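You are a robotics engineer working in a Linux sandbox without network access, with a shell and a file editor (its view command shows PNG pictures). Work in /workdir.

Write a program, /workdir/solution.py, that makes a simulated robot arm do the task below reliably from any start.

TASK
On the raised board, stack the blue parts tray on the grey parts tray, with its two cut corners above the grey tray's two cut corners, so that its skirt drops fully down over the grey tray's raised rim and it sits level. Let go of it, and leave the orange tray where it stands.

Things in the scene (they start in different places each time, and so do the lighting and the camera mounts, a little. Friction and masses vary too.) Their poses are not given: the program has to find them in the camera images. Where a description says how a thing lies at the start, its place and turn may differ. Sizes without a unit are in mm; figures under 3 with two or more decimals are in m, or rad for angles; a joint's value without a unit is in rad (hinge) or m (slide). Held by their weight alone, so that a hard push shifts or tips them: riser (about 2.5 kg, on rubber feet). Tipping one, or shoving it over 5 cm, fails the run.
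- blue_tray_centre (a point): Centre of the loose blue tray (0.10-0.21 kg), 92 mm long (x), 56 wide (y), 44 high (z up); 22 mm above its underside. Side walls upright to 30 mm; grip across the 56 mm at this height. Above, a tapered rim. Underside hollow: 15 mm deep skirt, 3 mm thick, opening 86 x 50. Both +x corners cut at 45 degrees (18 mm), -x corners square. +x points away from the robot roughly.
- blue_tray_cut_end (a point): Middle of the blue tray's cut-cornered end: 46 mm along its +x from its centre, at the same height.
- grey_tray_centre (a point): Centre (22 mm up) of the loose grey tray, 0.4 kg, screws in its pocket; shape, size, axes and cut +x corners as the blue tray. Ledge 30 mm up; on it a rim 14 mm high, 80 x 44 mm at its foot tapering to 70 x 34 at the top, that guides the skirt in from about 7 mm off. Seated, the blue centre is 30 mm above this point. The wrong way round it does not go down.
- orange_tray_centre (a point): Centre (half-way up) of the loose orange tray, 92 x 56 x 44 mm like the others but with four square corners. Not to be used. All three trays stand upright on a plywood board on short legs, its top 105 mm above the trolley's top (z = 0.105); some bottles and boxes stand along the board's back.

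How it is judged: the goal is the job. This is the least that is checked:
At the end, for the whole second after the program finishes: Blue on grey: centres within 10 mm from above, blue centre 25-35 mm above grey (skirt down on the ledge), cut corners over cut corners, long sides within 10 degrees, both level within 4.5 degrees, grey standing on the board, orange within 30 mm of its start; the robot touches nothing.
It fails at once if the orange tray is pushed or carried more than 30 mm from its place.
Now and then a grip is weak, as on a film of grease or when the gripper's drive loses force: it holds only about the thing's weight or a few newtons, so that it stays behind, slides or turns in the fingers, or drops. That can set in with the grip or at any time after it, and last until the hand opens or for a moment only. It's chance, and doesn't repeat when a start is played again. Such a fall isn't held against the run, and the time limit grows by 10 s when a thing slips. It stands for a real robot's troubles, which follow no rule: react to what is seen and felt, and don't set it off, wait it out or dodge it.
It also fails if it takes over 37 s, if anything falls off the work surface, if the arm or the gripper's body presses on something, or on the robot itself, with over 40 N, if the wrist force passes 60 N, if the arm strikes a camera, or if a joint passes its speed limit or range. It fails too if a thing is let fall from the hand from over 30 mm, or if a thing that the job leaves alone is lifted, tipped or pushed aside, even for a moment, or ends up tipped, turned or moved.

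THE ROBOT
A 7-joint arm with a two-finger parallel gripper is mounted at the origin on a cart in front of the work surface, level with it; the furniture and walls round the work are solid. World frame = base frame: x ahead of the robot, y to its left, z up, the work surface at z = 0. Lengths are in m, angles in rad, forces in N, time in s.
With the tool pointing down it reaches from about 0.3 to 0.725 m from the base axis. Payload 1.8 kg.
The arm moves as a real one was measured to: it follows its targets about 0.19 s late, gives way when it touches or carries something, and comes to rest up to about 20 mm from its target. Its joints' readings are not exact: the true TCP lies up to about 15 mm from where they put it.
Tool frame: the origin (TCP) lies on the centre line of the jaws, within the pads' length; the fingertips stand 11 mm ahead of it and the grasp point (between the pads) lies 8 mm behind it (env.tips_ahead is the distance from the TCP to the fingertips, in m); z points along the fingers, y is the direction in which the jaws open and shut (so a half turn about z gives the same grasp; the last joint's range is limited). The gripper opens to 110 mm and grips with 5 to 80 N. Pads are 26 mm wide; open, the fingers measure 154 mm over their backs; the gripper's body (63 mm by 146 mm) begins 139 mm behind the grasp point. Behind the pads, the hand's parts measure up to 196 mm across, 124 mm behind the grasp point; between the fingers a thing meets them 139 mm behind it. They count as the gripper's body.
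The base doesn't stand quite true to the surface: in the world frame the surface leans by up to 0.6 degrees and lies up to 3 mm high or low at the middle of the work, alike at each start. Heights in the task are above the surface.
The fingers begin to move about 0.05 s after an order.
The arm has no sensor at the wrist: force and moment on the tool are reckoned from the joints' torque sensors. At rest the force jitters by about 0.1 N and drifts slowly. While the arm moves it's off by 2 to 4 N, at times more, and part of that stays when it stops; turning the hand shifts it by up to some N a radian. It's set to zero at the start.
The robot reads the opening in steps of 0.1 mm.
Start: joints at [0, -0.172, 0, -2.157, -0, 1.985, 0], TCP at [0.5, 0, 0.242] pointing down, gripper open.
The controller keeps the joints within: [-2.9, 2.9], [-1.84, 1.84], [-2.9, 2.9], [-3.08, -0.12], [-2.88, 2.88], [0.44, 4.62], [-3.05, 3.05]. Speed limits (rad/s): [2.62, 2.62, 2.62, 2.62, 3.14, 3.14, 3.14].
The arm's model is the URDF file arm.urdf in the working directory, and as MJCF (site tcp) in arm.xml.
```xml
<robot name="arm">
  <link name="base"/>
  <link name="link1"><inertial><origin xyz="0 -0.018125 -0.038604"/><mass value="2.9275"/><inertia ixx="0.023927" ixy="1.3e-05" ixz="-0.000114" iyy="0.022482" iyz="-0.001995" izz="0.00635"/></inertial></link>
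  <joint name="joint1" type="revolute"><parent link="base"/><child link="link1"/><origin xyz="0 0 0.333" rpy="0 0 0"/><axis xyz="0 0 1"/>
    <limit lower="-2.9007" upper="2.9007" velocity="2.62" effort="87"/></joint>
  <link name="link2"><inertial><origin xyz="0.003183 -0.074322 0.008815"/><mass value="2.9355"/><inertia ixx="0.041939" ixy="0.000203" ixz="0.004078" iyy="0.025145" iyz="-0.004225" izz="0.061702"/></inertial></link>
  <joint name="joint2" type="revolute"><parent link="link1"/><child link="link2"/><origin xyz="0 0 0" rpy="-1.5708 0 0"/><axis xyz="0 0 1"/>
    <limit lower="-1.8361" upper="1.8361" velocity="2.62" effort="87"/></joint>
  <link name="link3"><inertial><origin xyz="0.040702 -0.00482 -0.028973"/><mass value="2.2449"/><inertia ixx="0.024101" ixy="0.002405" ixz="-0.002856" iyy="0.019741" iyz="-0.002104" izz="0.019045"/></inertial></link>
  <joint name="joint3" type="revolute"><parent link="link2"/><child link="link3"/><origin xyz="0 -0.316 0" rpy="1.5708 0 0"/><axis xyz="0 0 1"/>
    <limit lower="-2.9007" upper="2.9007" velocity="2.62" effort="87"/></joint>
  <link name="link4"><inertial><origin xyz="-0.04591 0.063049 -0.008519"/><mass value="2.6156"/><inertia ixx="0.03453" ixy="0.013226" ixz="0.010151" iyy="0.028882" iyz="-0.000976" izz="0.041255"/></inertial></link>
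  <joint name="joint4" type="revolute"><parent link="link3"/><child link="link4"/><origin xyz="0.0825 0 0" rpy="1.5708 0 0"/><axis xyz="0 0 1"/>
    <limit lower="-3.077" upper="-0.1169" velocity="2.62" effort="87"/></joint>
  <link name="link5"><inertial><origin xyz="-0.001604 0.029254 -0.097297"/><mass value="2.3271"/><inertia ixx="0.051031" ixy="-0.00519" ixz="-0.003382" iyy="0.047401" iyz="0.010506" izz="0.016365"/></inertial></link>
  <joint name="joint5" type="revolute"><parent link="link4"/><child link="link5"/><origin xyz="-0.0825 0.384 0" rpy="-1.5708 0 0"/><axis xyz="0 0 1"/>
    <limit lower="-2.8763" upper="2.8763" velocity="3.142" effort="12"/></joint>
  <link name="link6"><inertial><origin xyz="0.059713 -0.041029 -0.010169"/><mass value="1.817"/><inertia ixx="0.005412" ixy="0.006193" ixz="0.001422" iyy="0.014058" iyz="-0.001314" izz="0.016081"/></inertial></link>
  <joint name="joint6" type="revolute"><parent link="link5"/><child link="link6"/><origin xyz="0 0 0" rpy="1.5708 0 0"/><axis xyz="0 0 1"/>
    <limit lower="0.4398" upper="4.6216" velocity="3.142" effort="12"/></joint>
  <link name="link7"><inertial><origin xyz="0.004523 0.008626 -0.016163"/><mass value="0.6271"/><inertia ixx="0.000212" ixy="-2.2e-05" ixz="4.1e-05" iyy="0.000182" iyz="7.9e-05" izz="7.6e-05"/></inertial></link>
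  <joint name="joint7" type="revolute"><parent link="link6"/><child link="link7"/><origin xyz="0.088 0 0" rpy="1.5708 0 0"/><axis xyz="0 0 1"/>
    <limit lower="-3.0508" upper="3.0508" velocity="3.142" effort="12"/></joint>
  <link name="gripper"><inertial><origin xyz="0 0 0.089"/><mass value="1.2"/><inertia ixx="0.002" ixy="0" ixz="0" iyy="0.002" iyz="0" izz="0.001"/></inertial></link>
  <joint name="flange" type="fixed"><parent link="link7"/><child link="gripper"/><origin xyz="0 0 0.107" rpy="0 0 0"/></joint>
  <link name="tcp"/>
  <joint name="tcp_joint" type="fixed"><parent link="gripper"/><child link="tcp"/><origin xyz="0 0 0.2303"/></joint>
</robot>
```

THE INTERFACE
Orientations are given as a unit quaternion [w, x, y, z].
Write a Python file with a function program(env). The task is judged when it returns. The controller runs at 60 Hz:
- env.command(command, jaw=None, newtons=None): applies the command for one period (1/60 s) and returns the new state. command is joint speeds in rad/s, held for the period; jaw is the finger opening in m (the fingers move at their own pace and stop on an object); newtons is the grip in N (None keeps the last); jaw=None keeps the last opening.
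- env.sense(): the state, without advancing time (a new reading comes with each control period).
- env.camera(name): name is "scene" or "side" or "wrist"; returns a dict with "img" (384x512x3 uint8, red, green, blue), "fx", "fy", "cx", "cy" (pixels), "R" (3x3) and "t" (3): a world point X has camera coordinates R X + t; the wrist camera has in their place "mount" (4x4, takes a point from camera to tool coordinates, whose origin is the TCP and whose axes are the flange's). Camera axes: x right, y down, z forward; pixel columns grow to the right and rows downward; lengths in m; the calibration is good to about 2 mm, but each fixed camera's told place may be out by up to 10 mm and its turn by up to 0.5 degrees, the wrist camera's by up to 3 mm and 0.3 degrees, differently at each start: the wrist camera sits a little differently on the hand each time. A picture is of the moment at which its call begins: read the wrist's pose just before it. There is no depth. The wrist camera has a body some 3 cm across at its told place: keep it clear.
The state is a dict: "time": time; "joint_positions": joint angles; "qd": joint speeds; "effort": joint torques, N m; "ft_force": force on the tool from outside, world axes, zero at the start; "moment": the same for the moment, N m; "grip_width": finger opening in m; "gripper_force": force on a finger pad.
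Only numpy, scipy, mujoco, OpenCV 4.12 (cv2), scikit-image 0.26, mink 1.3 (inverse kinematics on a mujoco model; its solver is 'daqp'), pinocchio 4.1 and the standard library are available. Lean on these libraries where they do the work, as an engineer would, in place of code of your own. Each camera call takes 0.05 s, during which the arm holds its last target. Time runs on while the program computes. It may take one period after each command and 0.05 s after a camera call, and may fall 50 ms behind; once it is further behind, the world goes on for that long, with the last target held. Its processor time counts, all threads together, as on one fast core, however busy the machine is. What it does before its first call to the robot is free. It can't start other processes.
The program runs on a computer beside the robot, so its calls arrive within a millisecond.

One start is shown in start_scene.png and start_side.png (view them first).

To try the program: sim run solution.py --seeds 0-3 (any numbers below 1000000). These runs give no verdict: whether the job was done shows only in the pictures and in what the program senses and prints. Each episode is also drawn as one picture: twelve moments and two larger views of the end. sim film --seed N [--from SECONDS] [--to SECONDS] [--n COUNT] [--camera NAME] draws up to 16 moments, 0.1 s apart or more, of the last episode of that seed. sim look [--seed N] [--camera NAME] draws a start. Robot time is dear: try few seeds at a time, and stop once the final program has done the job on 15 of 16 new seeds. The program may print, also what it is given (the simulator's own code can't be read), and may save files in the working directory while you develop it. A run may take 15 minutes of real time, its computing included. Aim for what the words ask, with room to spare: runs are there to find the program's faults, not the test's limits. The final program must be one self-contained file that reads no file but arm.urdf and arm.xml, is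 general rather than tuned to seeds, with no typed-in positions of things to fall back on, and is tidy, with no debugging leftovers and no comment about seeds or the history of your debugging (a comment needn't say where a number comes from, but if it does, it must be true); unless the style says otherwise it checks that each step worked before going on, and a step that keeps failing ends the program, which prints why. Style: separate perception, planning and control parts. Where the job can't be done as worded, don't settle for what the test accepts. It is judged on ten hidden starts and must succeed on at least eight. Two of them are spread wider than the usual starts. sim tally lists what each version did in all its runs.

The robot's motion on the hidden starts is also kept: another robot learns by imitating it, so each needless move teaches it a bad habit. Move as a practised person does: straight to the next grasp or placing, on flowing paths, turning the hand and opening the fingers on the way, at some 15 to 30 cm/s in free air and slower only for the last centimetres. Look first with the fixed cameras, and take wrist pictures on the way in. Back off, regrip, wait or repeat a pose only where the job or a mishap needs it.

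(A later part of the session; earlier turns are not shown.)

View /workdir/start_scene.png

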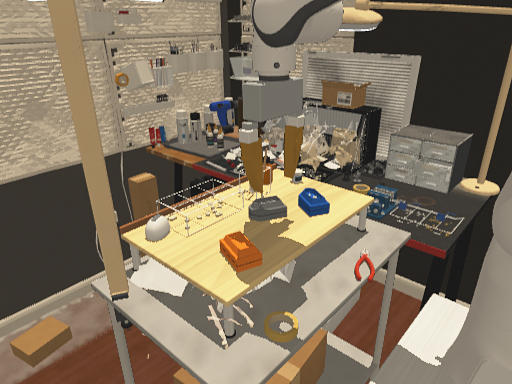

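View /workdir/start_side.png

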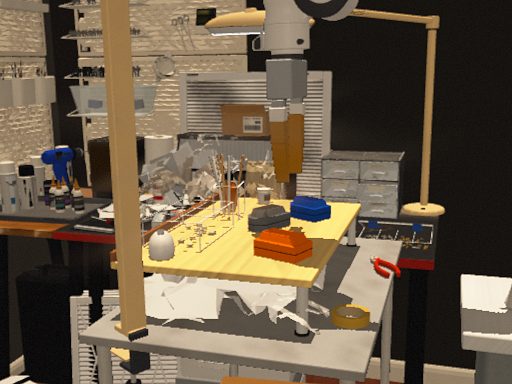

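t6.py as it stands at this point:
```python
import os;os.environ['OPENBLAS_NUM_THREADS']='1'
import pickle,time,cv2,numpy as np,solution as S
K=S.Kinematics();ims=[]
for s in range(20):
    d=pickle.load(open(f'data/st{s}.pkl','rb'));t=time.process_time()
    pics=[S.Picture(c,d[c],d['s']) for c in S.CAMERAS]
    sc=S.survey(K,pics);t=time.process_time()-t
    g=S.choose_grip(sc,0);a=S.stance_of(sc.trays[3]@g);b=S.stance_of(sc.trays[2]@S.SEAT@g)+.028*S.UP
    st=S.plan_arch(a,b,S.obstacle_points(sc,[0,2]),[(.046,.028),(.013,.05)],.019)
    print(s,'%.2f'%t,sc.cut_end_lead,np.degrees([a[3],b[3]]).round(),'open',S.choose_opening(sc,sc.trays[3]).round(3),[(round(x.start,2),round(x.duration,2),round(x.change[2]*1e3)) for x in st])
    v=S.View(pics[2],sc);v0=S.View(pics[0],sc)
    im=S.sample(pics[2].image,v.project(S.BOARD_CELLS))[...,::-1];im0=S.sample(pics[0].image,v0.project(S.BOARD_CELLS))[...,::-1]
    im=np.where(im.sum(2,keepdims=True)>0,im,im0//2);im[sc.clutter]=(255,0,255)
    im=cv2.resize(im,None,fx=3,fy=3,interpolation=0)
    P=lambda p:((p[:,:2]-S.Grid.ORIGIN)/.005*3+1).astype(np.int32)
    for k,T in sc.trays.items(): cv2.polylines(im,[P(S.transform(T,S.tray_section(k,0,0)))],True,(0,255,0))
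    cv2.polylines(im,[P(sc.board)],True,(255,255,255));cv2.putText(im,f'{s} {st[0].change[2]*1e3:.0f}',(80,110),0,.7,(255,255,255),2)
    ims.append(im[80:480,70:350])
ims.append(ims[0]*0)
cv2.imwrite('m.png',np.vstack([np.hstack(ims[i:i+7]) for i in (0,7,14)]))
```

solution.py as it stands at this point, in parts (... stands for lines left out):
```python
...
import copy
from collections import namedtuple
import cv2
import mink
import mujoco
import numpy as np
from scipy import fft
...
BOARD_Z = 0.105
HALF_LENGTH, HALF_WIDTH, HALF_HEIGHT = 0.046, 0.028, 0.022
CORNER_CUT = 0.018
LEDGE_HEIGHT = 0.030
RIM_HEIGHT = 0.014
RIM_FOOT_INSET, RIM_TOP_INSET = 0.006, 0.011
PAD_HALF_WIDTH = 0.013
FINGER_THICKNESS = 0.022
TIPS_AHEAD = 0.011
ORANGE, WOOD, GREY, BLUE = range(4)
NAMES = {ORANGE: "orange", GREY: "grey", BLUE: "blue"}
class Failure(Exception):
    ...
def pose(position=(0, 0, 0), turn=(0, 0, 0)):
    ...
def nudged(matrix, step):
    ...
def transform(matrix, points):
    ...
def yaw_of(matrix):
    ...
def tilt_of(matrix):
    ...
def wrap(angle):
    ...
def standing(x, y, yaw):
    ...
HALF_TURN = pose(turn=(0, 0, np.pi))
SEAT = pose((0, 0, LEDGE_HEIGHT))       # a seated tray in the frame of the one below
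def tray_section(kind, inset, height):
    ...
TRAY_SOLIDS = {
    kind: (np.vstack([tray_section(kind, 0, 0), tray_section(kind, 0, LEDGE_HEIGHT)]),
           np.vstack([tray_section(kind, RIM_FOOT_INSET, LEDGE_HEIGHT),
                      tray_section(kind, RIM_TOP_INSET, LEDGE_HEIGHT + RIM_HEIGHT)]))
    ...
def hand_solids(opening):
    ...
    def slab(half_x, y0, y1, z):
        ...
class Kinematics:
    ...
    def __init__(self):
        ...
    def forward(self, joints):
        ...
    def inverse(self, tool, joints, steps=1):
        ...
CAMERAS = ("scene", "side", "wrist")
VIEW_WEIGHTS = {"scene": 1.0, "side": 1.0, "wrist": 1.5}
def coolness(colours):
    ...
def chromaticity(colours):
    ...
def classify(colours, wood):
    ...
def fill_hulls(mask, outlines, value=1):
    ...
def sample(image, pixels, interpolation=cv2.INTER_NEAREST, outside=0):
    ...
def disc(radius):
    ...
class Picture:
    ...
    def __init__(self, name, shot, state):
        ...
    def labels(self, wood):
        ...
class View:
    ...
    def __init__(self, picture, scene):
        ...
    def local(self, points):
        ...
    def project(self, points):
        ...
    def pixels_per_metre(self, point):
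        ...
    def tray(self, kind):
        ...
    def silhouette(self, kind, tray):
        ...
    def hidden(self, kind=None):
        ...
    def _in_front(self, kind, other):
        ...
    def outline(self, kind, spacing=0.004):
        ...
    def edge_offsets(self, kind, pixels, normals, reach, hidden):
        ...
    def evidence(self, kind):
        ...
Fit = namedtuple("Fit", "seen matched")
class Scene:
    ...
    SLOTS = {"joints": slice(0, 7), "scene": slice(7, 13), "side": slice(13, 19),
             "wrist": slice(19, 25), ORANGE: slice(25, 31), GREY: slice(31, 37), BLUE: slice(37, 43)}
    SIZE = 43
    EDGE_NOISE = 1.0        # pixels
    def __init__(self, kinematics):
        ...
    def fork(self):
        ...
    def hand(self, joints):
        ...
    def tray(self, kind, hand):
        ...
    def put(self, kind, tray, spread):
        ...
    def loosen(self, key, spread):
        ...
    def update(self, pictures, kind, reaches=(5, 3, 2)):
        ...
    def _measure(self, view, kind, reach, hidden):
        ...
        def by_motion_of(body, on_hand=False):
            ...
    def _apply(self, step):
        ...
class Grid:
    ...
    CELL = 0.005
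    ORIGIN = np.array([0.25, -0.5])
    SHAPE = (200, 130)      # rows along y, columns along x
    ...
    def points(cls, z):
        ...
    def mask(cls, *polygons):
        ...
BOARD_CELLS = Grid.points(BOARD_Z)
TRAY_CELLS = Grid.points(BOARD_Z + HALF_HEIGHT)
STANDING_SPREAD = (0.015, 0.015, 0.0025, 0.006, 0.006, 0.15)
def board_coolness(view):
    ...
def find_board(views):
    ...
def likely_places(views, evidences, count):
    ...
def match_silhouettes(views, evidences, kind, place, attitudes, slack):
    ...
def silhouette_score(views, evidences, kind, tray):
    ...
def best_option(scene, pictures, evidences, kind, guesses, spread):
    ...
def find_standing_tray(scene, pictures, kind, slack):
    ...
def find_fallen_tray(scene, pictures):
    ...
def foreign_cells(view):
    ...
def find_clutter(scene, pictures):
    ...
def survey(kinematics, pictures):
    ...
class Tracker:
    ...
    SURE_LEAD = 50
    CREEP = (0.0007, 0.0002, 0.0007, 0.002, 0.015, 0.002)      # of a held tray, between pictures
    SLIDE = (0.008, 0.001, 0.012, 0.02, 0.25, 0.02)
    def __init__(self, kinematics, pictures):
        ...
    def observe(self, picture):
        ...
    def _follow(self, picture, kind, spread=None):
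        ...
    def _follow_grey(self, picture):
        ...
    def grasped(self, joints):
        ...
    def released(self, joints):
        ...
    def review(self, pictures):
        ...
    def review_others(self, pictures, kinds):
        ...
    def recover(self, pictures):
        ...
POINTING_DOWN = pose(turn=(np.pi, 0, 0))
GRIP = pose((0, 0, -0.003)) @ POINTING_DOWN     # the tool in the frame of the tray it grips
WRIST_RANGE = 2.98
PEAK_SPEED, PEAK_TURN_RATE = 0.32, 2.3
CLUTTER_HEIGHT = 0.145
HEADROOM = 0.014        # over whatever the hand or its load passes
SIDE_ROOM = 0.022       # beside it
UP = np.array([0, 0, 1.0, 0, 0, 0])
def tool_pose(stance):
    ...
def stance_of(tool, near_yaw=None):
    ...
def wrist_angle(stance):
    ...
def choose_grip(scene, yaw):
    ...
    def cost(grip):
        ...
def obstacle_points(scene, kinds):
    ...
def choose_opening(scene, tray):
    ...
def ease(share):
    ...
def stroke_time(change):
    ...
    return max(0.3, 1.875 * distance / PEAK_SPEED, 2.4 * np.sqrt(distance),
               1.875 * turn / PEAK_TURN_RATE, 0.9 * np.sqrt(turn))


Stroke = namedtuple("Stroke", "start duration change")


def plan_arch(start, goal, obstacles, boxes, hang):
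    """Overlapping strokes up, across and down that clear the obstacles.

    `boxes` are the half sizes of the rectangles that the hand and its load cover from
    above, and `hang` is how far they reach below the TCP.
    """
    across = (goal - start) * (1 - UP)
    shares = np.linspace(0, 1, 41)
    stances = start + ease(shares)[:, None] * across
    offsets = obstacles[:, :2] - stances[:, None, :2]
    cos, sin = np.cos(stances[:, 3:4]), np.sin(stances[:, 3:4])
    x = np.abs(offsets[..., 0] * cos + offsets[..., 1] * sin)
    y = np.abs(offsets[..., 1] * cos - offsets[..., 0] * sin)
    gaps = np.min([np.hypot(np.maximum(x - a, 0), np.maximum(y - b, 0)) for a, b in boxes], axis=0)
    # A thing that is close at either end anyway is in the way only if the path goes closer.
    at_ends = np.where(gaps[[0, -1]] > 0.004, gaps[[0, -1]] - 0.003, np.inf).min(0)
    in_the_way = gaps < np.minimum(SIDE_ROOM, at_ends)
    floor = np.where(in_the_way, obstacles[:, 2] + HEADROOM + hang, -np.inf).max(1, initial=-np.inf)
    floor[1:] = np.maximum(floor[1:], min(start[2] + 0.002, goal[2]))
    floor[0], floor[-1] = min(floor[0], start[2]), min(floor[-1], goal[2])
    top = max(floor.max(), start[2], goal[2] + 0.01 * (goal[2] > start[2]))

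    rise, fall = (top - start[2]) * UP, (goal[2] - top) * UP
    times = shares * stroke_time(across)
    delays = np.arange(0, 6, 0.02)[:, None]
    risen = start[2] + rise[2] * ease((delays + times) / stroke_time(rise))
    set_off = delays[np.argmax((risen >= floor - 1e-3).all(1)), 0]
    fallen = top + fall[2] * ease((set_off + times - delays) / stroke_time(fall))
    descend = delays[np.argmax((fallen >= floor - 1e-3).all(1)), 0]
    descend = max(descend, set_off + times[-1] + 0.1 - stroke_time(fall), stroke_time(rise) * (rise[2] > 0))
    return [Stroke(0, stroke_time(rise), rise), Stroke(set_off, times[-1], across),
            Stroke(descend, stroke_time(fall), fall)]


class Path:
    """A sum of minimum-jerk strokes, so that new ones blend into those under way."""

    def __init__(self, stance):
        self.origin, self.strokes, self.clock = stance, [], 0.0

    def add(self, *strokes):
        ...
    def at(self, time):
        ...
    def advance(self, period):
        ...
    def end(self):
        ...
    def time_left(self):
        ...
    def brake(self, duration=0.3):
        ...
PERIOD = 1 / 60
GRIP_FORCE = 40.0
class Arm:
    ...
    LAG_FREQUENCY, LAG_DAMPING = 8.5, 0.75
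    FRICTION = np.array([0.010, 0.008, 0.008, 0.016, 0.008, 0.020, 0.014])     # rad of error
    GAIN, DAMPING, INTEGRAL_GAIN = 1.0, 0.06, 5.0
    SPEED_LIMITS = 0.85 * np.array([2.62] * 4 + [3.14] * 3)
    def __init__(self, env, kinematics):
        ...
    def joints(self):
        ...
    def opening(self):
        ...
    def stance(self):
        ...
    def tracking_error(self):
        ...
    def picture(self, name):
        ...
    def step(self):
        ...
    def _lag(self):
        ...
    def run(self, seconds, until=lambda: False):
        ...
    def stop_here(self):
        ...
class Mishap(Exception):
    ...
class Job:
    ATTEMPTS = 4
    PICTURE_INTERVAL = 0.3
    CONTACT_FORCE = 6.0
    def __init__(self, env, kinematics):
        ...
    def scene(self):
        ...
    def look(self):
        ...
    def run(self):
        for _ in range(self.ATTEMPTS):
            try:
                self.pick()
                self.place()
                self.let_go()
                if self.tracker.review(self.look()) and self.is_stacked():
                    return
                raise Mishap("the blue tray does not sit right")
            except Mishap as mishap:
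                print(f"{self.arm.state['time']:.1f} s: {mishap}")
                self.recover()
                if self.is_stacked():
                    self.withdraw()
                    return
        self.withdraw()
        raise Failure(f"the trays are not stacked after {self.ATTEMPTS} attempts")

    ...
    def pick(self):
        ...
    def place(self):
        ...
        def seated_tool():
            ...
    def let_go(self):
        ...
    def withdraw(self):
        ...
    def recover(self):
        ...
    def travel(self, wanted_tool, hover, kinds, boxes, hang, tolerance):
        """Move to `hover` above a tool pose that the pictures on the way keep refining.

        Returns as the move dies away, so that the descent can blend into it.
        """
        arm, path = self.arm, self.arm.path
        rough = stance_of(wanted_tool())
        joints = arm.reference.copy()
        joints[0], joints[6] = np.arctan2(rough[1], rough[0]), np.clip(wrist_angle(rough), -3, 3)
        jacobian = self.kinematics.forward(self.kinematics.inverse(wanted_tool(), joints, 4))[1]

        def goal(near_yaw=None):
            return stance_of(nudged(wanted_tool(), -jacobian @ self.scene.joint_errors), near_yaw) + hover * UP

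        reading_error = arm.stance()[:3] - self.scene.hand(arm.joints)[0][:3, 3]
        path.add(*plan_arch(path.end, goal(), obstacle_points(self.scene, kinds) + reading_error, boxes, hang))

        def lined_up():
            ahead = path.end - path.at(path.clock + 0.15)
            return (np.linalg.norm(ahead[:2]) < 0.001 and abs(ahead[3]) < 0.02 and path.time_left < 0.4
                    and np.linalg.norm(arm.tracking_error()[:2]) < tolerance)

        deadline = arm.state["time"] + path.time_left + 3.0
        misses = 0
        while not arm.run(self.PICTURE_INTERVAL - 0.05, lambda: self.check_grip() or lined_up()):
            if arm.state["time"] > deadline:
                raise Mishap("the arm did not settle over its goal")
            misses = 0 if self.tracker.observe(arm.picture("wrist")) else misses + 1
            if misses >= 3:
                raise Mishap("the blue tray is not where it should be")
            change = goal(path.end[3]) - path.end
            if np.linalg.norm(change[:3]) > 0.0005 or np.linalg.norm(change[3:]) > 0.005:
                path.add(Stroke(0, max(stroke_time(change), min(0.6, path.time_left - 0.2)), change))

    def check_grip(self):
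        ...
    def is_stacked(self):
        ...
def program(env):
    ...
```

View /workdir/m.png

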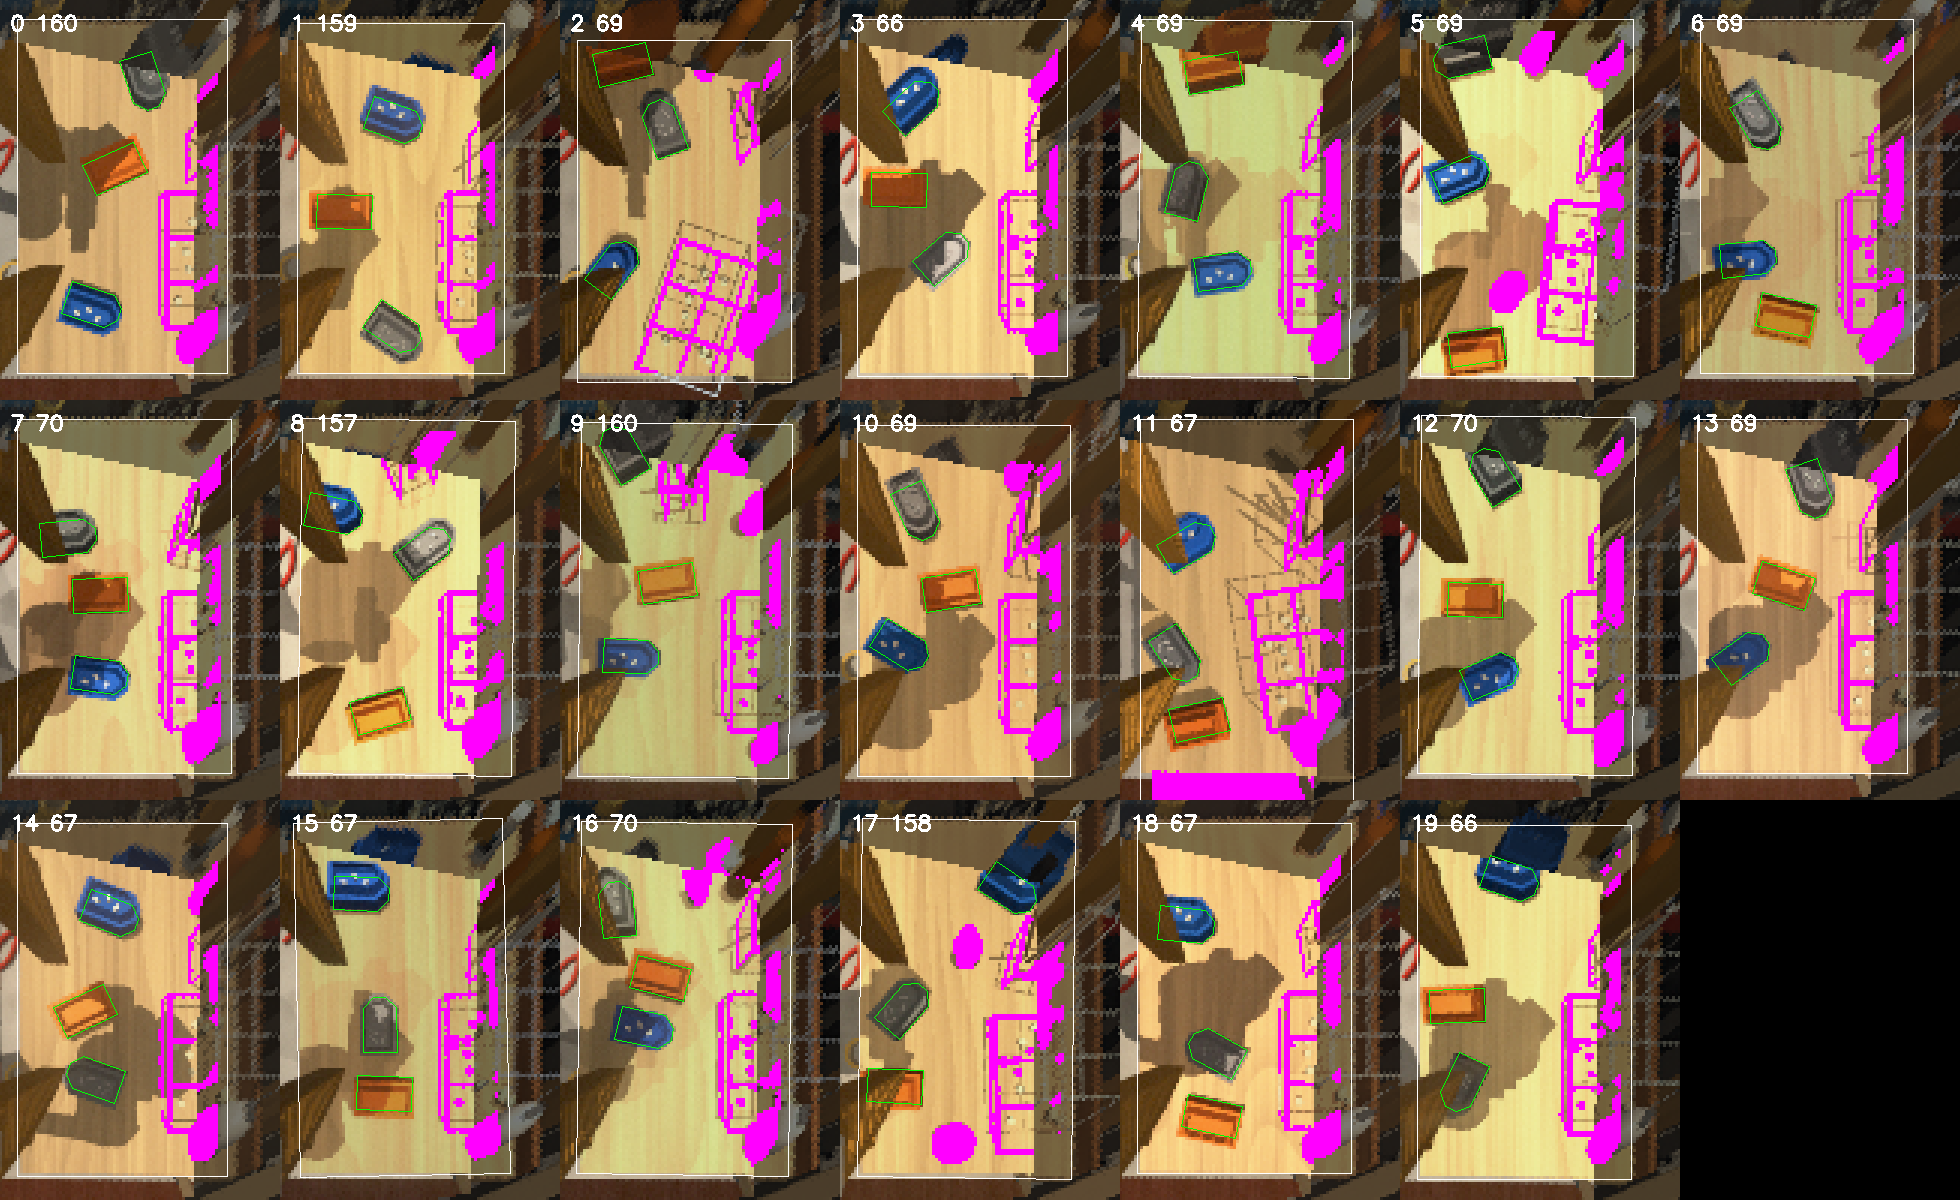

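```bash
cd /workdir; python - <<'E'
s=open('solution.py').read()
a=s.index('def plan_arch');b=s.index('class Path:')
s=s[:a]+'''def lowest_heights(stances, obstacles, boxes, hang):
    """The least TCP height that clears the obstacles at each stance along a move.

    `boxes` are the half sizes of the rectangles that the hand and its load cover from
    above, and `hang` is how far they reach below the TCP.
    """
    near = np.all((obstacles[:, :2] > stances[:, :2].min(0) - 0.09)
                  & (obstacles[:, :2] < stances[:, :2].max(0) + 0.09), axis=1)
    obstacles = obstacles[near]
    dx, dy = obstacles[:, 0] - stances[:, 0:1], obstacles[:, 1] - stances[:, 1:2]
    cos, sin = np.cos(stances[:, 3:4]), np.sin(stances[:, 3:4])
    x, y = np.abs(dx * cos + dy * sin), np.abs(dy * cos - dx * sin)
    gaps = np.sqrt(np.min([np.maximum(x - a, 0) ** 2 + np.maximum(y - b, 0) ** 2 for a, b in boxes], axis=0))
    # A thing that is close at either end anyway is in the way only if the path goes closer.
    at_ends = np.where(gaps[[0, -1]] > 0.004, gaps[[0, -1]] - 0.003, np.inf).min(0)
    in_the_way = gaps < np.minimum(SIDE_ROOM, at_ends)
    return np.where(in_the_way, obstacles[:, 2] + HEADROOM + hang, -np.inf).max(1, initial=-np.inf)


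def plan_arch(start, goal, board, obstacles, boxes, hang):
    """Overlapping strokes up, across and down. The way across is straight, unless a slight
    bow over the board saves a climb over something tall."""
    across = (goal - start) * (1 - UP)
    shares = np.linspace(0, 1, 31)
    sideways = np.array([-across[1], across[0], 0, 0, 0, 0]) / max(np.linalg.norm(across[:2]), 1e-6)
    bulge = ease(shares / 0.6) - ease((shares - 0.4) / 0.6)
    best = None
    for width in (0, 0.025, -0.025, 0.05, -0.05):
        apex = tuple((start + across / 2 + width * sideways)[:2])
        if width and cv2.pointPolygonTest(board[:, :2].astype(np.float32), apex, True) < 0.04:
            continue
        stances = start + ease(shares)[:, None] * across + bulge[:, None] * width * sideways
        floor = lowest_heights(stances, obstacles, boxes, hang)
        top = max(floor.max(), start[2], goal[2] + 0.008 * (goal[2] > start[2]))
        if best is None or top < best[0] - 0.04:
            best = top, floor, width * sideways
        if best[0] < max(start[2], goal[2]) + 0.04:
            break
    top, floor, bow = best
    floor[0], floor[-1] = min(floor[0], start[2]), min(floor[-1], goal[2])

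    rise, fall = (top - start[2]) * UP, (goal[2] - top) * UP
    rise_time = stroke_time(rise) if rise[2] > 0 else 0.0
    duration, fall_time = max(stroke_time(across), stroke_time(bow) / 0.6), stroke_time(fall)
    delays = np.arange(0, 6, 0.02)[:, None]
    risen = start[2] + rise[2] * ease((delays + shares * duration) / stroke_time(rise))
    set_off = max(delays[np.argmax((risen >= floor - 1e-3).all(1)), 0], 0.2 * rise_time)
    fallen = top + fall[2] * ease((set_off + shares * duration - delays) / fall_time)
    descend = max(delays[np.argmax((fallen >= floor - 1e-3).all(1)), 0],
                  set_off + duration + 0.1 - fall_time, rise_time)
    return [Stroke(0, stroke_time(rise), rise), Stroke(set_off, duration, across),
            Stroke(set_off, 0.6 * duration, bow), Stroke(set_off + 0.4 * duration, 0.6 * duration, -bow),
            Stroke(descend, fall_time, fall)]


'''+s[b:]
s=s.replace('''        path.add(*plan_arch(path.end, goal(), obstacle_points(self.scene, kinds) + reading_error, boxes, hang))
''','''        obstacles = obstacle_points(self.scene, kinds) + reading_error
        path.add(*plan_arch(path.end, goal(), self.scene.board, obstacles, boxes, hang))
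''')
open('solution.py','w').write(s)
E
sed -i 's/S.plan_arch(a,b,/S.plan_arch(a,b,sc.board,/; s/\[(round(x.start,2),round(x.duration,2),round(x.change\[2\]\*1e3)) for x in st\]/(st[0].change[2]*1e3).round(),(st[2].change[:2]*1e3).round()/' t6.py; python t6.py | head -20
cat > tail.py <<'E'

# ---------------- development recorder ----------------
import pickle as _pk, hashlib as _h, time as _t, traceback as _tb
_L=dict(steps=[],obs=[],pics=[],ev=[])
_step=Arm.step
def _s(self):
    _step(self); _L['steps'].append((self.state,self.expected.copy(),self.reference.copy(),self.target.copy(),self.jaw))
Arm.step=_s
_pic=Arm.picture
def _p(self,name):
    p=_pic(self,name); _L['pics'].append((self.env.sense()['time'],p)); return p
Arm.picture=_p
def _rel(sc,j):
    h=sc.hand(j)[0]; o=np.linalg.inv(sc.trays[GREY]@SEAT)@sc.tray(BLUE,h)
    return np.r_[o[:3,3]*1e3,np.degrees(cv2.Rodrigues(o[:3,:3].copy())[0][:,0])].round(1)
def _snap(sc): return dict(vars(sc.fork()),kinematics=None)
_obs=Tracker.observe
def _o(self,p):
    t=_t.process_time(); r=_obs(self,p); _L['obs'].append((len(_L['pics'])-1,r,_t.process_time()-t,_snap(self.scene))); return r
Tracker.observe=_o
def _wrap(name):
    f=getattr(Job,name)
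    def g(self,*a,**k):
        try: return f(self,*a,**k)
        finally:
            np.set_printoptions(suppress=True,linewidth=200)
            _L['ev'].append((name,self.arm.state['time'],len(_L['pics']),_snap(self.scene)))
            print('  [%s %.2f] rel'%(name,self.arm.state['time']),_rel(self.scene,self.arm.joints),'F',self.arm.force.round(1),'err',(self.arm.tracking_error()[:3]*1e3).round(1),'w %.1f'%(self.arm.opening*1e3))
    setattr(Job,name,g)
for _n in ('__init__','travel','pick','place','is_stacked','recover'): _wrap(_n)
_program=program
def program(env):
    try: _program(env)
    except Exception: print(_tb.format_exc())
    h=_h.md5(_L['pics'][0][1].told_pose.tobytes()).hexdigest()[:6]
    _L['pics']=[(t,dict(vars(p),_labels=None)) for t,p in _L['pics']]
    _pk.dump(_L,open(f'data/r_{h}.pkl','wb')); print('id',h)
E
cat > go.sh <<'E'
#!/bin/bash
cat solution.py tail.py $2 > dev.py
sim run dev.py --seeds $1 > out.txt; cat out.txt
grep -E '^seed [0-9]+:|^ +id ' out.txt | paste - - | awk '{gsub(":","",$2); print "mv data/r_"$NF".pkl data/run"$2".pkl"}' | sh
E
chmod +x go.sh; ./go.sh 1-2
```

```text
0 0.54 32 [18. 72.] open 0.08 67.0 [-24.  -6.]
1 0.60 70 [20. 34.] open 0.08 64.0 [-25.   0.]
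2 0.42 64 [ -53. -110.] open 0.08 67.0 [0. 0.]
3 0.49 72 [-43. -42.] open 0.08 64.0 [-0.  0.]
4 0.46 50 [ -8. -76.] open 0.08 67.0 [ 0. -0.]
5 0.56 26 [ -23. -193.] open 0.08 67.0 [ 0. -0.]
6 0.54 48 [-5. 58.] open 0.07 67.0 [0. 0.]
7 0.62 41 [ 8. -6.] open 0.08 68.0 [ 0. -0.]
8 0.56 68 [ 12. -37.] open 0.08 65.0 [-9. 23.]
9 0.50 53 [   3. -120.] open 0.08 160.0 [ 0. -0.]
10 0.60 67 [32. 67.] open 0.078 67.0 [0. 0.]
11 0.57 66 [-31.  57.] open 0.08 65.0 [-0. -0.]
12 0.49 33 [ -23. -121.] open 0.08 68.0 [0. 0.]
13 0.58 27 [-36.  71.] open 0.08 67.0 [0. 0.]
14 0.59 64 [  22. -161.] open 0.08 65.0 [-0. -0.]
15 0.56 59 [  2. -91.] open 0.08 65.0 [-0.  0.]
16 0.50 39 [ 12. -96.] open 0.07 68.0 [ 0. -0.]
17 0.58 55 [ 34. -49.] open 0.08 158.0 [-0. -0.]
18 0.43 55 [   5. -151.] open 0.08 65.0 [-0.  0.]
19 0.45 50 [ 19. 115.] open 0.08 64.0 [-0. -0.]
seed 1: ran (7.63 s, 0.3 s of it while the program computed)
  peaks (forces smoothed over 0.04 s; joint_speed as a share of its limit): {'wrist_N': 11.86, 'joint_speed': 0.4}
  printed:
      [__init__ 0.00] rel [-194.7 -285.8  -27.5   -0.2    0.1  -14.5] F [0. 0. 0.] err [0. 0. 0.] w 110.4
      [travel 1.61] rel [-195.2 -285.8  -27.2   -0.3    0.3  -14.6] F [ 2.1  0.4 -1. ] err [  0.6  -2.5 -14.4] w 80.0
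      [pick 2.42] rel [-195.5 -286.9  -27.2   -0.5    0.3  -14.4] F [0.4 1.9 2.7] err [-1.3 -1.6 -0.9] w 54.3
      [travel 4.49] rel [-5.1 -4.8 33.9 -0.1 -0.1 -0.2] F [ 1.1  1.4 -2.7] err [ 0.1  1.1 -2.5] w 53.9
      [place 5.31] rel [-1.9 -2.5  1.6  0.   0.1 -0.2] F [-0.6  2.   7.8] err [-0.6 -3.2 -0. ] w 53.9
      [is_stacked 6.12] rel [-1.1 -1.8  0.4 -0.2  0.6 -0.4] F [1.  2.1 0.7] err [-0.8 -0.5 10.1] w 80.0
    the blue tray sits on the grey tray
    id 753f8c
seed 2: ran (7.37 s, 0.2 s of it while the program computed)
  peaks (forces smoothed over 0.04 s; joint_speed as a share of its limit): {'wrist_N': 7.94, 'joint_speed': 0.67}
  printed:
      [__init__ 0.00] rel [-191.3 -154.8  -31.1   -0.1   -0.    56.4] F [0. 0. 0.] err [0. 0. 0.] w 110.4
      [travel 1.30] rel [-191.5 -155.1  -31.    -0.2    0.1   56.6] F [-1.1 -1.2  0.8] err [-0.1  2.2  0.2] w 80.0
      [pick 2.25] rel [-191.9 -154.8  -31.     0.2    0.3   56.4] F [-1.3 -0.2  1.9] err [ 1.  -0.3 -0.6] w 54.3
      [travel 4.22] rel [-1.   1.4 27.  -0.4 -0.2 -0.2] F [-1.4 -0.8 -0.5] err [ 1.3  1.2 -1.2] w 53.9
      [place 5.08] rel [-0.  -1.8  1.  -0.   0.  -0.2] F [-3.4 -0.3  6.3] err [-1.8  0.7 -0.5] w 54.0
      [is_stacked 5.92] rel [-0.1 -1.2  0.6  0.4 -0.4  0.3] F [-2.2 -0.1  1.2] err [-0.6  0.  10.4] w 80.0
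    the blue tray sits on the grey tray
    id 11d174
seed 1 drawn, picture: /workdir/pics/film_23_1.png
seed 2 drawn, picture: /workdir/pics/film_23_2.png
2 run
```

View /workdir/pics/film_23_1.png

```bash
cd /workdir; cat > tr.py <<'E'
import pickle,sys,numpy as np,solution as S
np.set_printoptions(precision=1,suppress=True,linewidth=220,floatmode='fixed')
K=S.Kinematics();L=pickle.load(open(f'data/run{sys.argv[1]}.pkl','rb'))
st=int(sys.argv[2]) if len(sys.argv)>2 else 5
t0,t1=(float(a) for a in sys.argv[3:5]) if len(sys.argv)>3 else (0,99)
for s,e,r,tg,jaw in L['steps'][::st]:
    if not t0<=s['time']<=t1: continue
    T,J=K.forward(s['joint_positions']);err=J@(s['joint_positions']-e)
    print('%.2f'%s['time'],T[:3,3]*1e3,'v',(J@s['qd'])[:3]*1e3,'err',err[:3]*1e3,np.degrees(err[3:]),'F',s['ft_force'],'w %.1f %.1f'%(s['grip_width']*1e3,s['gripper_force']))
for i,r,dt,sc in L['obs']:
    if not t0<=L['pics'][i][0]<=t1: continue
    f=lambda T:np.r_[T[:3,3]*1e3,np.degrees(S.yaw_of(T))]
    print('%.2f'%L['pics'][i][0],r,'%.0fms'%(dt*1e3),'dq',sc['joint_errors']*1e3,'mnt',sc['camera_errors']['wrist'][:3]*1e3,'B',f(sc['trays'][3]),'pitch %.1f'%np.degrees(sc['trays'][3][2,0]),'G',f(sc['trays'][2]),sc['cut_end_lead'])
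E
python tr.py 1
```

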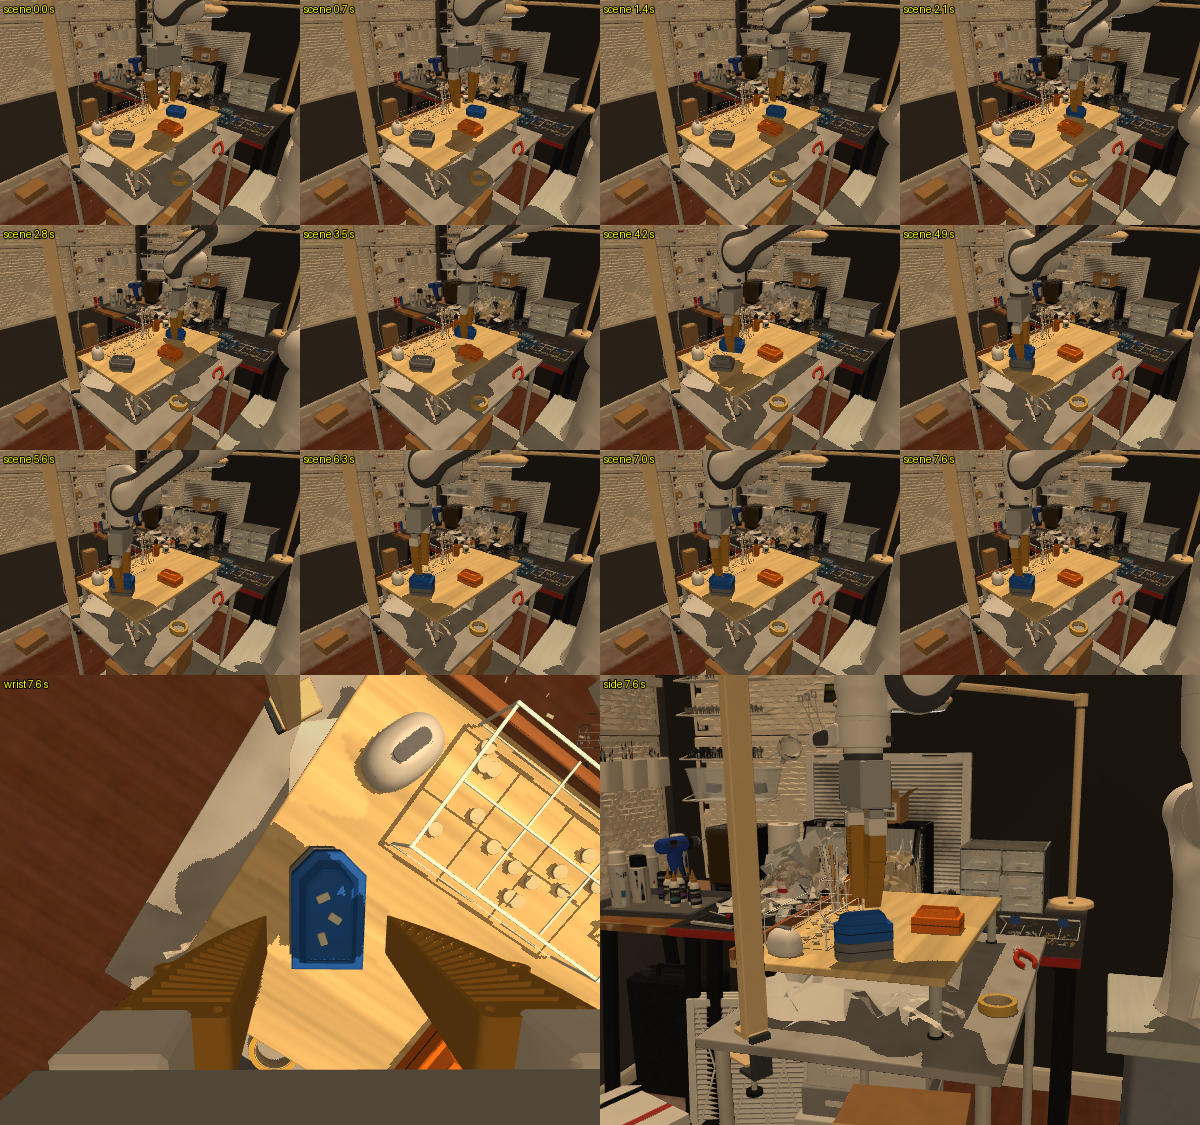

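```text
0.41 [499.9   0.0 240.9] v [ 0.5 -0.1  0.6] err [0.0 0.0 0.0] [-0.0 -0.0  0.0] F [-0.2  0.2  0.0] w 110.4 0.0
0.54 [499.9  -0.0 240.9] v [-0.5 -0.3 -0.2] err [-0.1  0.3  0.0] [ 0.0 -0.0 -0.0] F [-0.1  0.3 -0.0] w 88.0 0.0
0.62 [499.9  -0.1 241.0] v [ 0.1 -5.0 -0.3] err [-0.9  2.4  0.0] [ 0.0  0.0 -0.3] F [0.4 0.6 0.2] w 81.4 0.0
0.76 [501.0  -7.6 241.2] v [  26.4 -124.4    8.4] err [-3.5  5.5  0.3] [ 0.0 -0.0 -0.3] F [-0.3  3.5 -1.6] w 80.1 0.0
0.84 [503.9 -20.2 242.0] v [  50.9 -186.4   10.9] err [-5.1  5.7  0.9] [ 0.0 -0.1 -0.7] F [-0.4  2.6  1.4] w 80.0 0.0
0.97 [515.0 -55.4 243.0] v [ 111.5 -341.1   -0.6] err [-5.3  2.0  1.8] [ 0.0 -0.4 -0.3] F [0.1 4.0 1.2] w 80.0 0.0
1.06 [524.2 -84.1 241.9] v [ 102.3 -330.1  -27.9] err [-3.6 -4.7  1.3] [-0.0 -0.4 -0.4] F [0.1 0.5 0.2] w 80.0 0.0
1.14 [ 532.5 -109.1  238.6] v [ 100.4 -272.6  -52.2] err [-3.4 -5.7  1.1] [-0.0 -0.3 -0.9] F [-0.5  1.2  0.9] w 80.0 0.0
1.27 [ 548.1 -142.3  228.2] v [ 126.0 -222.5 -108.9] err [ 1.1 -5.6  3.0] [-0.1 -0.3  0.0] F [1.7 0.9 0.9] w 80.0 0.0
1.36 [ 557.0 -158.2  217.0] v [  84.4 -159.3 -166.5] err [ 5.2 -6.3  4.3] [-0.1 -0.6 -0.2] F [0.7 1.4 3.2] w 80.0 0.0
1.49 [ 561.5 -172.3  189.0] v [ -14.0  -45.4 -229.2] err [ 5.6 -6.4 -2.6] [ 0.1 -0.1 -0.1] F [ 1.9 -0.3  1.5] w 80.0 0.0
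1.57 [ 558.9 -173.4  171.5] v [ -47.8   18.9 -186.7] err [  2.2  -4.0 -11.3] [0.4 0.8 0.0] F [ 1.9  0.2 -1.0] w 80.0 0.0
1.66 [ 555.6 -170.5  160.6] v [-25.5  44.3 -67.9] err [ -1.1  -0.1 -17.3] [0.7 1.4 0.1] F [ 1.4  0.5 -3.5] w 80.0 0.0
1.74 [ 555.9 -168.0  160.0] v [28.3 19.8 53.3] err [ -0.4   2.3 -15.4] [0.6 1.2 0.4] F [ 0.2  0.3 -2.0] w 80.0 0.0
1.82 [ 558.7 -166.7  167.3] v [ 38.8  14.3 114.9] err [ 3.0  3.3 -6.1] [0.4 0.5 0.7] F [ 0.3  1.4 -1.3] w 80.0 0.0
1.91 [ 560.2 -166.2  175.8] v [-3.9 -3.3 74.9] err [4.7 3.4 5.8] [ 0.2 -0.2  0.8] F [1.9 0.7 2.1] w 80.0 0.0
1.99 [ 558.1 -165.6  176.4] v [-41.1  12.2 -66.3] err [ 2.5  3.7 12.1] [ 0.1 -0.5  0.8] F [1.3 1.5 4.6] w 80.0 0.0
2.08 [ 554.2 -164.6  165.5] v [ -53.3    9.3 -186.2] err [-1.3  4.6  8.9] [ 0.1 -0.3  0.7] F [1.3 1.3 2.2] w 80.0 0.0
2.16 [ 550.7 -164.5  148.4] v [ -30.6   -7.1 -213.0] err [-4.8  4.6  0.7] [0.2 0.0 0.5] F [-0.6  1.8 -0.3] w 80.0 0.0
2.24 [ 549.8 -165.8  132.7] v [   6.5  -22.7 -158.5] err [-5.7  3.3 -6.5] [0.3 0.3 0.4] F [ 0.5  2.2 -0.4] w 80.0 0.0
2.33 [ 551.3 -167.5  123.6] v [  6.0  -1.0 -25.8] err [-4.1  1.6 -9.0] [0.3 0.4 0.3] F [-6.3  5.5 20.4] w 80.0 13.5
2.41 [ 553.7 -170.5  126.6] v [ 5.2 14.2 26.8] err [-1.6 -1.4 -1.8] [-0.1  0.1  0.1] F [-0.2  6.1  0.6] w 60.1 3.5
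2.49 [ 554.9 -171.1  127.1] v [ -5.1   4.1 -14.5] err [-0.4 -2.1  0.7] [-0.2 -0.1  0.2] F [-0.3  2.6 -2.1] w 53.9 40.0
2.58 [ 554.8 -171.1  126.8] v [ 1.2 -0.1  1.3] err [-0.5 -2.0  0.6] [-0.2 -0.1  0.2] F [-1.4  3.1  2.7] w 53.9 40.0
2.66 [ 555.2 -171.2  127.1] v [ 6.1 -2.9  7.3] err [-0.1 -2.1 -1.9] [-0.2 -0.1  0.2] F [-0.9  1.7 -3.6] w 53.9 40.0
2.79 [ 558.5 -172.2  135.6] v [ 36.2  -9.4 126.1] err [ 3.2 -3.6 -4.7] [-0.3 -0.3  0.2] F [ 0.5  2.8 -4.9] w 53.9 40.0
2.88 [ 560.5 -172.2  148.4] v [  3.1  15.1 183.4] err [ 5.6 -5.3 -3.5] [-0.4 -0.4  0.1] F [ 1.9  0.9 -4.6] w 53.9 40.0
3.01 [ 558.1 -164.0  177.3] v [-24.2 106.2 227.0] err [ 5.0 -3.9  4.8] [-0.4 -0.2  0.0] F [ 0.8  0.7 -0.6] w 53.9 40.0
3.09 [ 556.2 -154.5  194.1] v [ -9.9 121.0 169.1] err [ 4.9 -1.6 12.6] [-0.5 -0.4 -0.1] F [ 0.4  1.3 -2.0] w 53.9 40.0
3.17 [ 553.8 -142.9  201.5] v [-69.5 161.7 -10.2] err [ 5.0 -1.6 14.7] [-0.3 -0.5 -0.2] F [ 3.1 -0.8  4.6] w 53.9 40.0
3.31 [ 534.5 -116.5  185.0] v [-154.3  203.5 -174.2] err [-9.6  1.7 -4.6] [ 0.4  1.8 -0.2] F [-1.1  2.2 -2.7] w 53.9 40.0
3.39 [ 533.2 -100.9  175.5] v [ 93.2 190.5 -43.7] err [ -8.1  -2.0 -14.3] [ 0.2  1.7 -0.3] F [-0.8 -1.4 -5.4] w 53.9 40.0
3.52 [544.3 -65.5 183.0] v [ 40.0 338.2 121.9] err [ 7.4 -1.9 -6.6] [-0.1 -0.4 -0.1] F [ 4.0  0.1 -3.3] w 53.9 40.0
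3.61 [545.2 -38.3 192.8] v [-28.7 314.2  93.6] err [10.3  1.3  3.6] [-0.1 -1.3 -0.0] F [ 2.4  1.4 -0.6] w 53.9 40.0
3.74 [534.0   4.5 195.1] v [-101.9  335.3  -47.5] err [0.3 1.6 6.0] [-0.0 -1.1  0.0] F [ 0.3  0.5 -0.6] w 53.9 40.0
3.83 [527.0  30.9 190.1] v [-68.5 285.5 -62.4] err [-7.1  3.0  0.9] [-0.0 -0.4  0.1] F [ 0.6  1.4 -4.1] w 53.9 40.0
3.91 [525.2  53.8 187.3] v [ 29.1 271.5   0.8] err [-10.6  -0.1  -1.9] [-0.0 -0.1  0.0] F [-0.0  0.4 -3.2] w 53.9 40.0
4.04 [535.0  92.7 192.0] v [ 82.8 291.1  43.0] err [-4.7  1.3  2.7] [ 0.1 -0.5  0.1] F [ 1.9  2.2 -2.1] w 53.9 40.0
4.12 [540.0 114.3 194.0] v [ 36.8 231.5  -0.7] err [-2.7  2.3  4.7] [ 0.1 -0.5  0.1] F [ 0.9  0.7 -0.6] w 53.9 40.0
4.26 [544.1 141.8 190.2] v [ 33.3 183.8 -46.3] err [-3.8  2.0  0.8] [-0.0  0.0  0.1] F [ 1.7  1.1 -0.6] w 53.9 40.0
4.34 [546.9 154.8 186.7] v [ 36.1 127.4 -34.4] err [-3.7  2.2 -2.7] [-0.1  0.3  0.1] F [-0.4  2.8 -3.7] w 53.9 40.0
4.42 [550.7 164.0 185.5] v [54.0 93.5  3.9] err [-2.1  1.4 -3.8] [-0.2  0.3  0.1] F [ 0.4 -0.1 -2.7] w 53.9 40.0
4.56 [556.9 173.2 188.7] v [31.4 41.7 30.9] err [1.7 0.9 0.0] [-0.1 -0.1  0.1] F [ 1.4  2.7 -2.4] w 53.9 40.0
4.64 [558.4 175.7 190.3] v [ 3.2 16.2  2.6] err [2.6 0.5 3.6] [-0.1 -0.2  0.1] F [ 0.7  0.9 -0.3] w 53.9 40.0
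4.72 [558.2 176.3 189.1] v [  2.8   2.7 -28.5] err [ 2.0 -0.2  5.4] [-0.1 -0.2  0.1] F [ 0.3  1.9 -1.4] w 53.9 40.0
4.81 [557.6 175.9 184.1] v [-22.5 -12.3 -95.6] err [ 1.3 -0.9  3.7] [-0.2  0.1  0.1] F [2.4 2.6 1.4] w 53.9 40.0
4.89 [555.1 174.2 174.2] v [ -29.4  -23.6 -131.8] err [-1.2 -2.6 -2.6] [-0.4  0.7 -0.0] F [ 0.9  2.0 -0.4] w 53.9 40.0
4.97 [553.9 172.6 164.4] v [ -0.2 -15.9 -96.1] err [-2.5 -4.1 -8.5] [-0.5  0.9 -0.1] F [ 1.1  1.8 -2.5] w 53.9 40.0
5.06 [554.7 172.2 159.1] v [ 15.6   4.2 -30.4] err [-1.7 -4.4 -9.2] [-0.4  0.8 -0.2] F [ 0.6  2.1 -2.4] w 53.9 40.0
5.14 [555.7 172.6 158.1] v [ 9.1  3.0 -4.2] err [-0.6 -3.9 -5.6] [-0.3  0.6 -0.2] F [2.0 2.7 0.5] w 53.9 40.0
5.22 [556.0 172.7 156.7] v [ -5.8   1.5 -30.9] err [-0.3 -3.7 -2.2] [-0.3  0.4 -0.2] F [1.6 3.3 1.0] w 53.9 40.0
5.31 [555.7 173.3 154.4] v [-0.5  2.6  6.4] err [-0.6 -3.2 -0.0] [-0.2  0.3 -0.3] F [-2.1  1.0 10.8] w 53.9 40.0
5.39 [555.8 173.3 154.3] v [  7.9   0.3 -18.4] err [-0.5 -3.1  3.2] [-0.2  0.3 -0.3] F [1.5 2.0 3.2] w 58.8 0.0
5.47 [556.4 173.5 150.2] v [ -2.1  -3.5 -72.6] err [ 0.2 -3.0  0.0] [-0.1  0.1 -0.3] F [1.2 2.0 0.6] w 75.8 0.0
5.56 [555.6 173.2 145.2] v [-10.4  -0.4 -32.9] err [-0.7 -3.2 -6.7] [-0.2  0.3 -0.3] F [ 1.2  1.9 -1.0] w 79.3 0.0
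5.64 [557.1 174.0 147.0] v [52.8 21.7 78.8] err [ 0.7 -2.5 -9.3] [-0.1  0.1 -0.2] F [ 0.0  1.2 -3.2] w 79.9 0.0
5.72 [561.6 176.0 158.1] v [ 41.6  21.5 183.6] err [ 5.2 -0.5 -6.2] [ 0.1 -0.5 -0.2] F [ 1.8  2.6 -1.8] w 80.0 0.0
5.81 [562.7 177.0 175.8] v [-13.3   2.8 232.9] err [ 6.2  0.5 -0.3] [ 0.1 -0.6 -0.1] F [ 1.5  1.7 -2.4] w 80.0 0.0
5.89 [560.7 176.7 195.4] v [-28.2  -5.0 231.8] err [4.1 0.2 5.8] [ 0.1 -0.5 -0.1] F [ 1.7  2.5 -0.6] w 80.0 0.0
5.97 [558.5 176.2 212.6] v [-23.0  -4.5 178.7] err [ 1.9 -0.3 10.3] [ 0.2 -0.6 -0.0] F [-0.6  1.4  0.6] w 80.0 0.0
6.06 [556.6 175.9 223.6] v [-20.1  -2.7  83.4] err [ 0.1 -0.6 11.9] [ 0.2 -0.7 -0.0] F [2.3 2.3 1.0] w 80.0 0.0
0.46 True 20ms dq [  3.3   1.3   2.4  -1.3  -3.0  -0.2 -11.4] mnt [-0.1  1.8  0.3] B [ 556.8 -165.5  127.4   19.7] pitch -0.1 G [556.8 180.7 125.5  34.3] 68
0.71 True 13ms dq [  3.3   1.1   2.2  -1.3  -2.6  -0.1 -11.8] mnt [-0.1  1.8  0.3] B [ 557.1 -165.4  127.5   19.7] pitch -0.1 G [557.1 181.0 125.4  34.4] 68
0.96 True 14ms dq [  3.7  -0.2   3.2  -2.7  -0.3  -2.8 -11.1] mnt [ 0.8  2.4 -0.1] B [ 556.4 -164.5  127.2   19.7] pitch -0.1 G [556.6 181.9 125.2  34.3] 68
1.21 True 20ms dq [ 5.0 -0.1  3.8 -2.3  0.6 -2.3 -8.6] mnt [0.6 3.0 0.0] B [ 556.3 -164.3  127.1   19.6] pitch -0.1 G [556.6 182.3 125.3  34.3] 68
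1.46 True 18ms dq [ 4.4  1.7  3.3 -0.8  2.8 -3.2 -9.1] mnt [-0.4  3.2  0.0] B [ 555.0 -163.6  127.1   19.6] pitch -0.1 G [555.6 182.5 125.3  34.2] 68
2.73 True 15ms dq [ 5.0  0.6  4.4 -0.1  2.8 -4.1 -7.6] mnt [-0.9  1.6  1.1] B [ 2.6  0.2 -2.7 -0.0] pitch 0.7 G [555.3 184.8 125.1  34.2] 68
2.98 True 10ms dq [ 5.0  0.7  4.4 -0.1  2.8 -4.1 -7.6] mnt [-1.0  1.6  1.1] B [ 2.6  0.2 -2.7 -0.0] pitch 1.1 G [555.3 184.8 125.1  34.2] 68
3.23 True 17ms dq [ 4.9  0.4  4.6 -0.1  2.7 -4.3 -7.6] mnt [-0.9  1.7  1.0] B [ 2.7  0.2 -2.7 -0.0] pitch 1.2 G [555.2 184.8 125.1  34.2] 68
3.48 True 16ms dq [ 4.8  0.6  4.6 -0.3  2.9 -4.6 -7.5] mnt [-1.0  1.7  1.0] B [ 2.6  0.2 -2.6 -0.1] pitch 1.3 G [555.0 184.9 125.1  34.2] 68
3.73 True 17ms dq [ 7.3  1.3  4.2  1.3  2.7 -3.0 -6.9] mnt [-0.3  1.7  1.1] B [ 3.3  0.1 -2.4 -0.1] pitch 1.5 G [556.9 185.4 125.4  34.3] 68
3.98 True 16ms dq [ 7.4  2.2  4.1  1.8  2.6 -3.3 -7.0] mnt [-0.1  1.8  1.2] B [ 3.4  0.2 -2.6 -0.1] pitch 1.7 G [557.0 185.1 125.4  34.3] 68
4.22 True 14ms dq [ 7.0  1.7  3.2  1.8  2.0 -3.5 -7.9] mnt [-0.3  1.8  1.1] B [ 3.4  0.2 -2.7 -0.1] pitch 1.6 G [556.5 184.2 125.3  34.3] 68
4.47 True 14ms dq [ 6.8  1.3  3.0  2.0  1.9 -3.5 -8.5] mnt [-0.3  1.8  1.2] B [ 3.3  0.2 -2.6 -0.2] pitch 1.4 G [556.4 183.9 125.3  34.3] 68
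```

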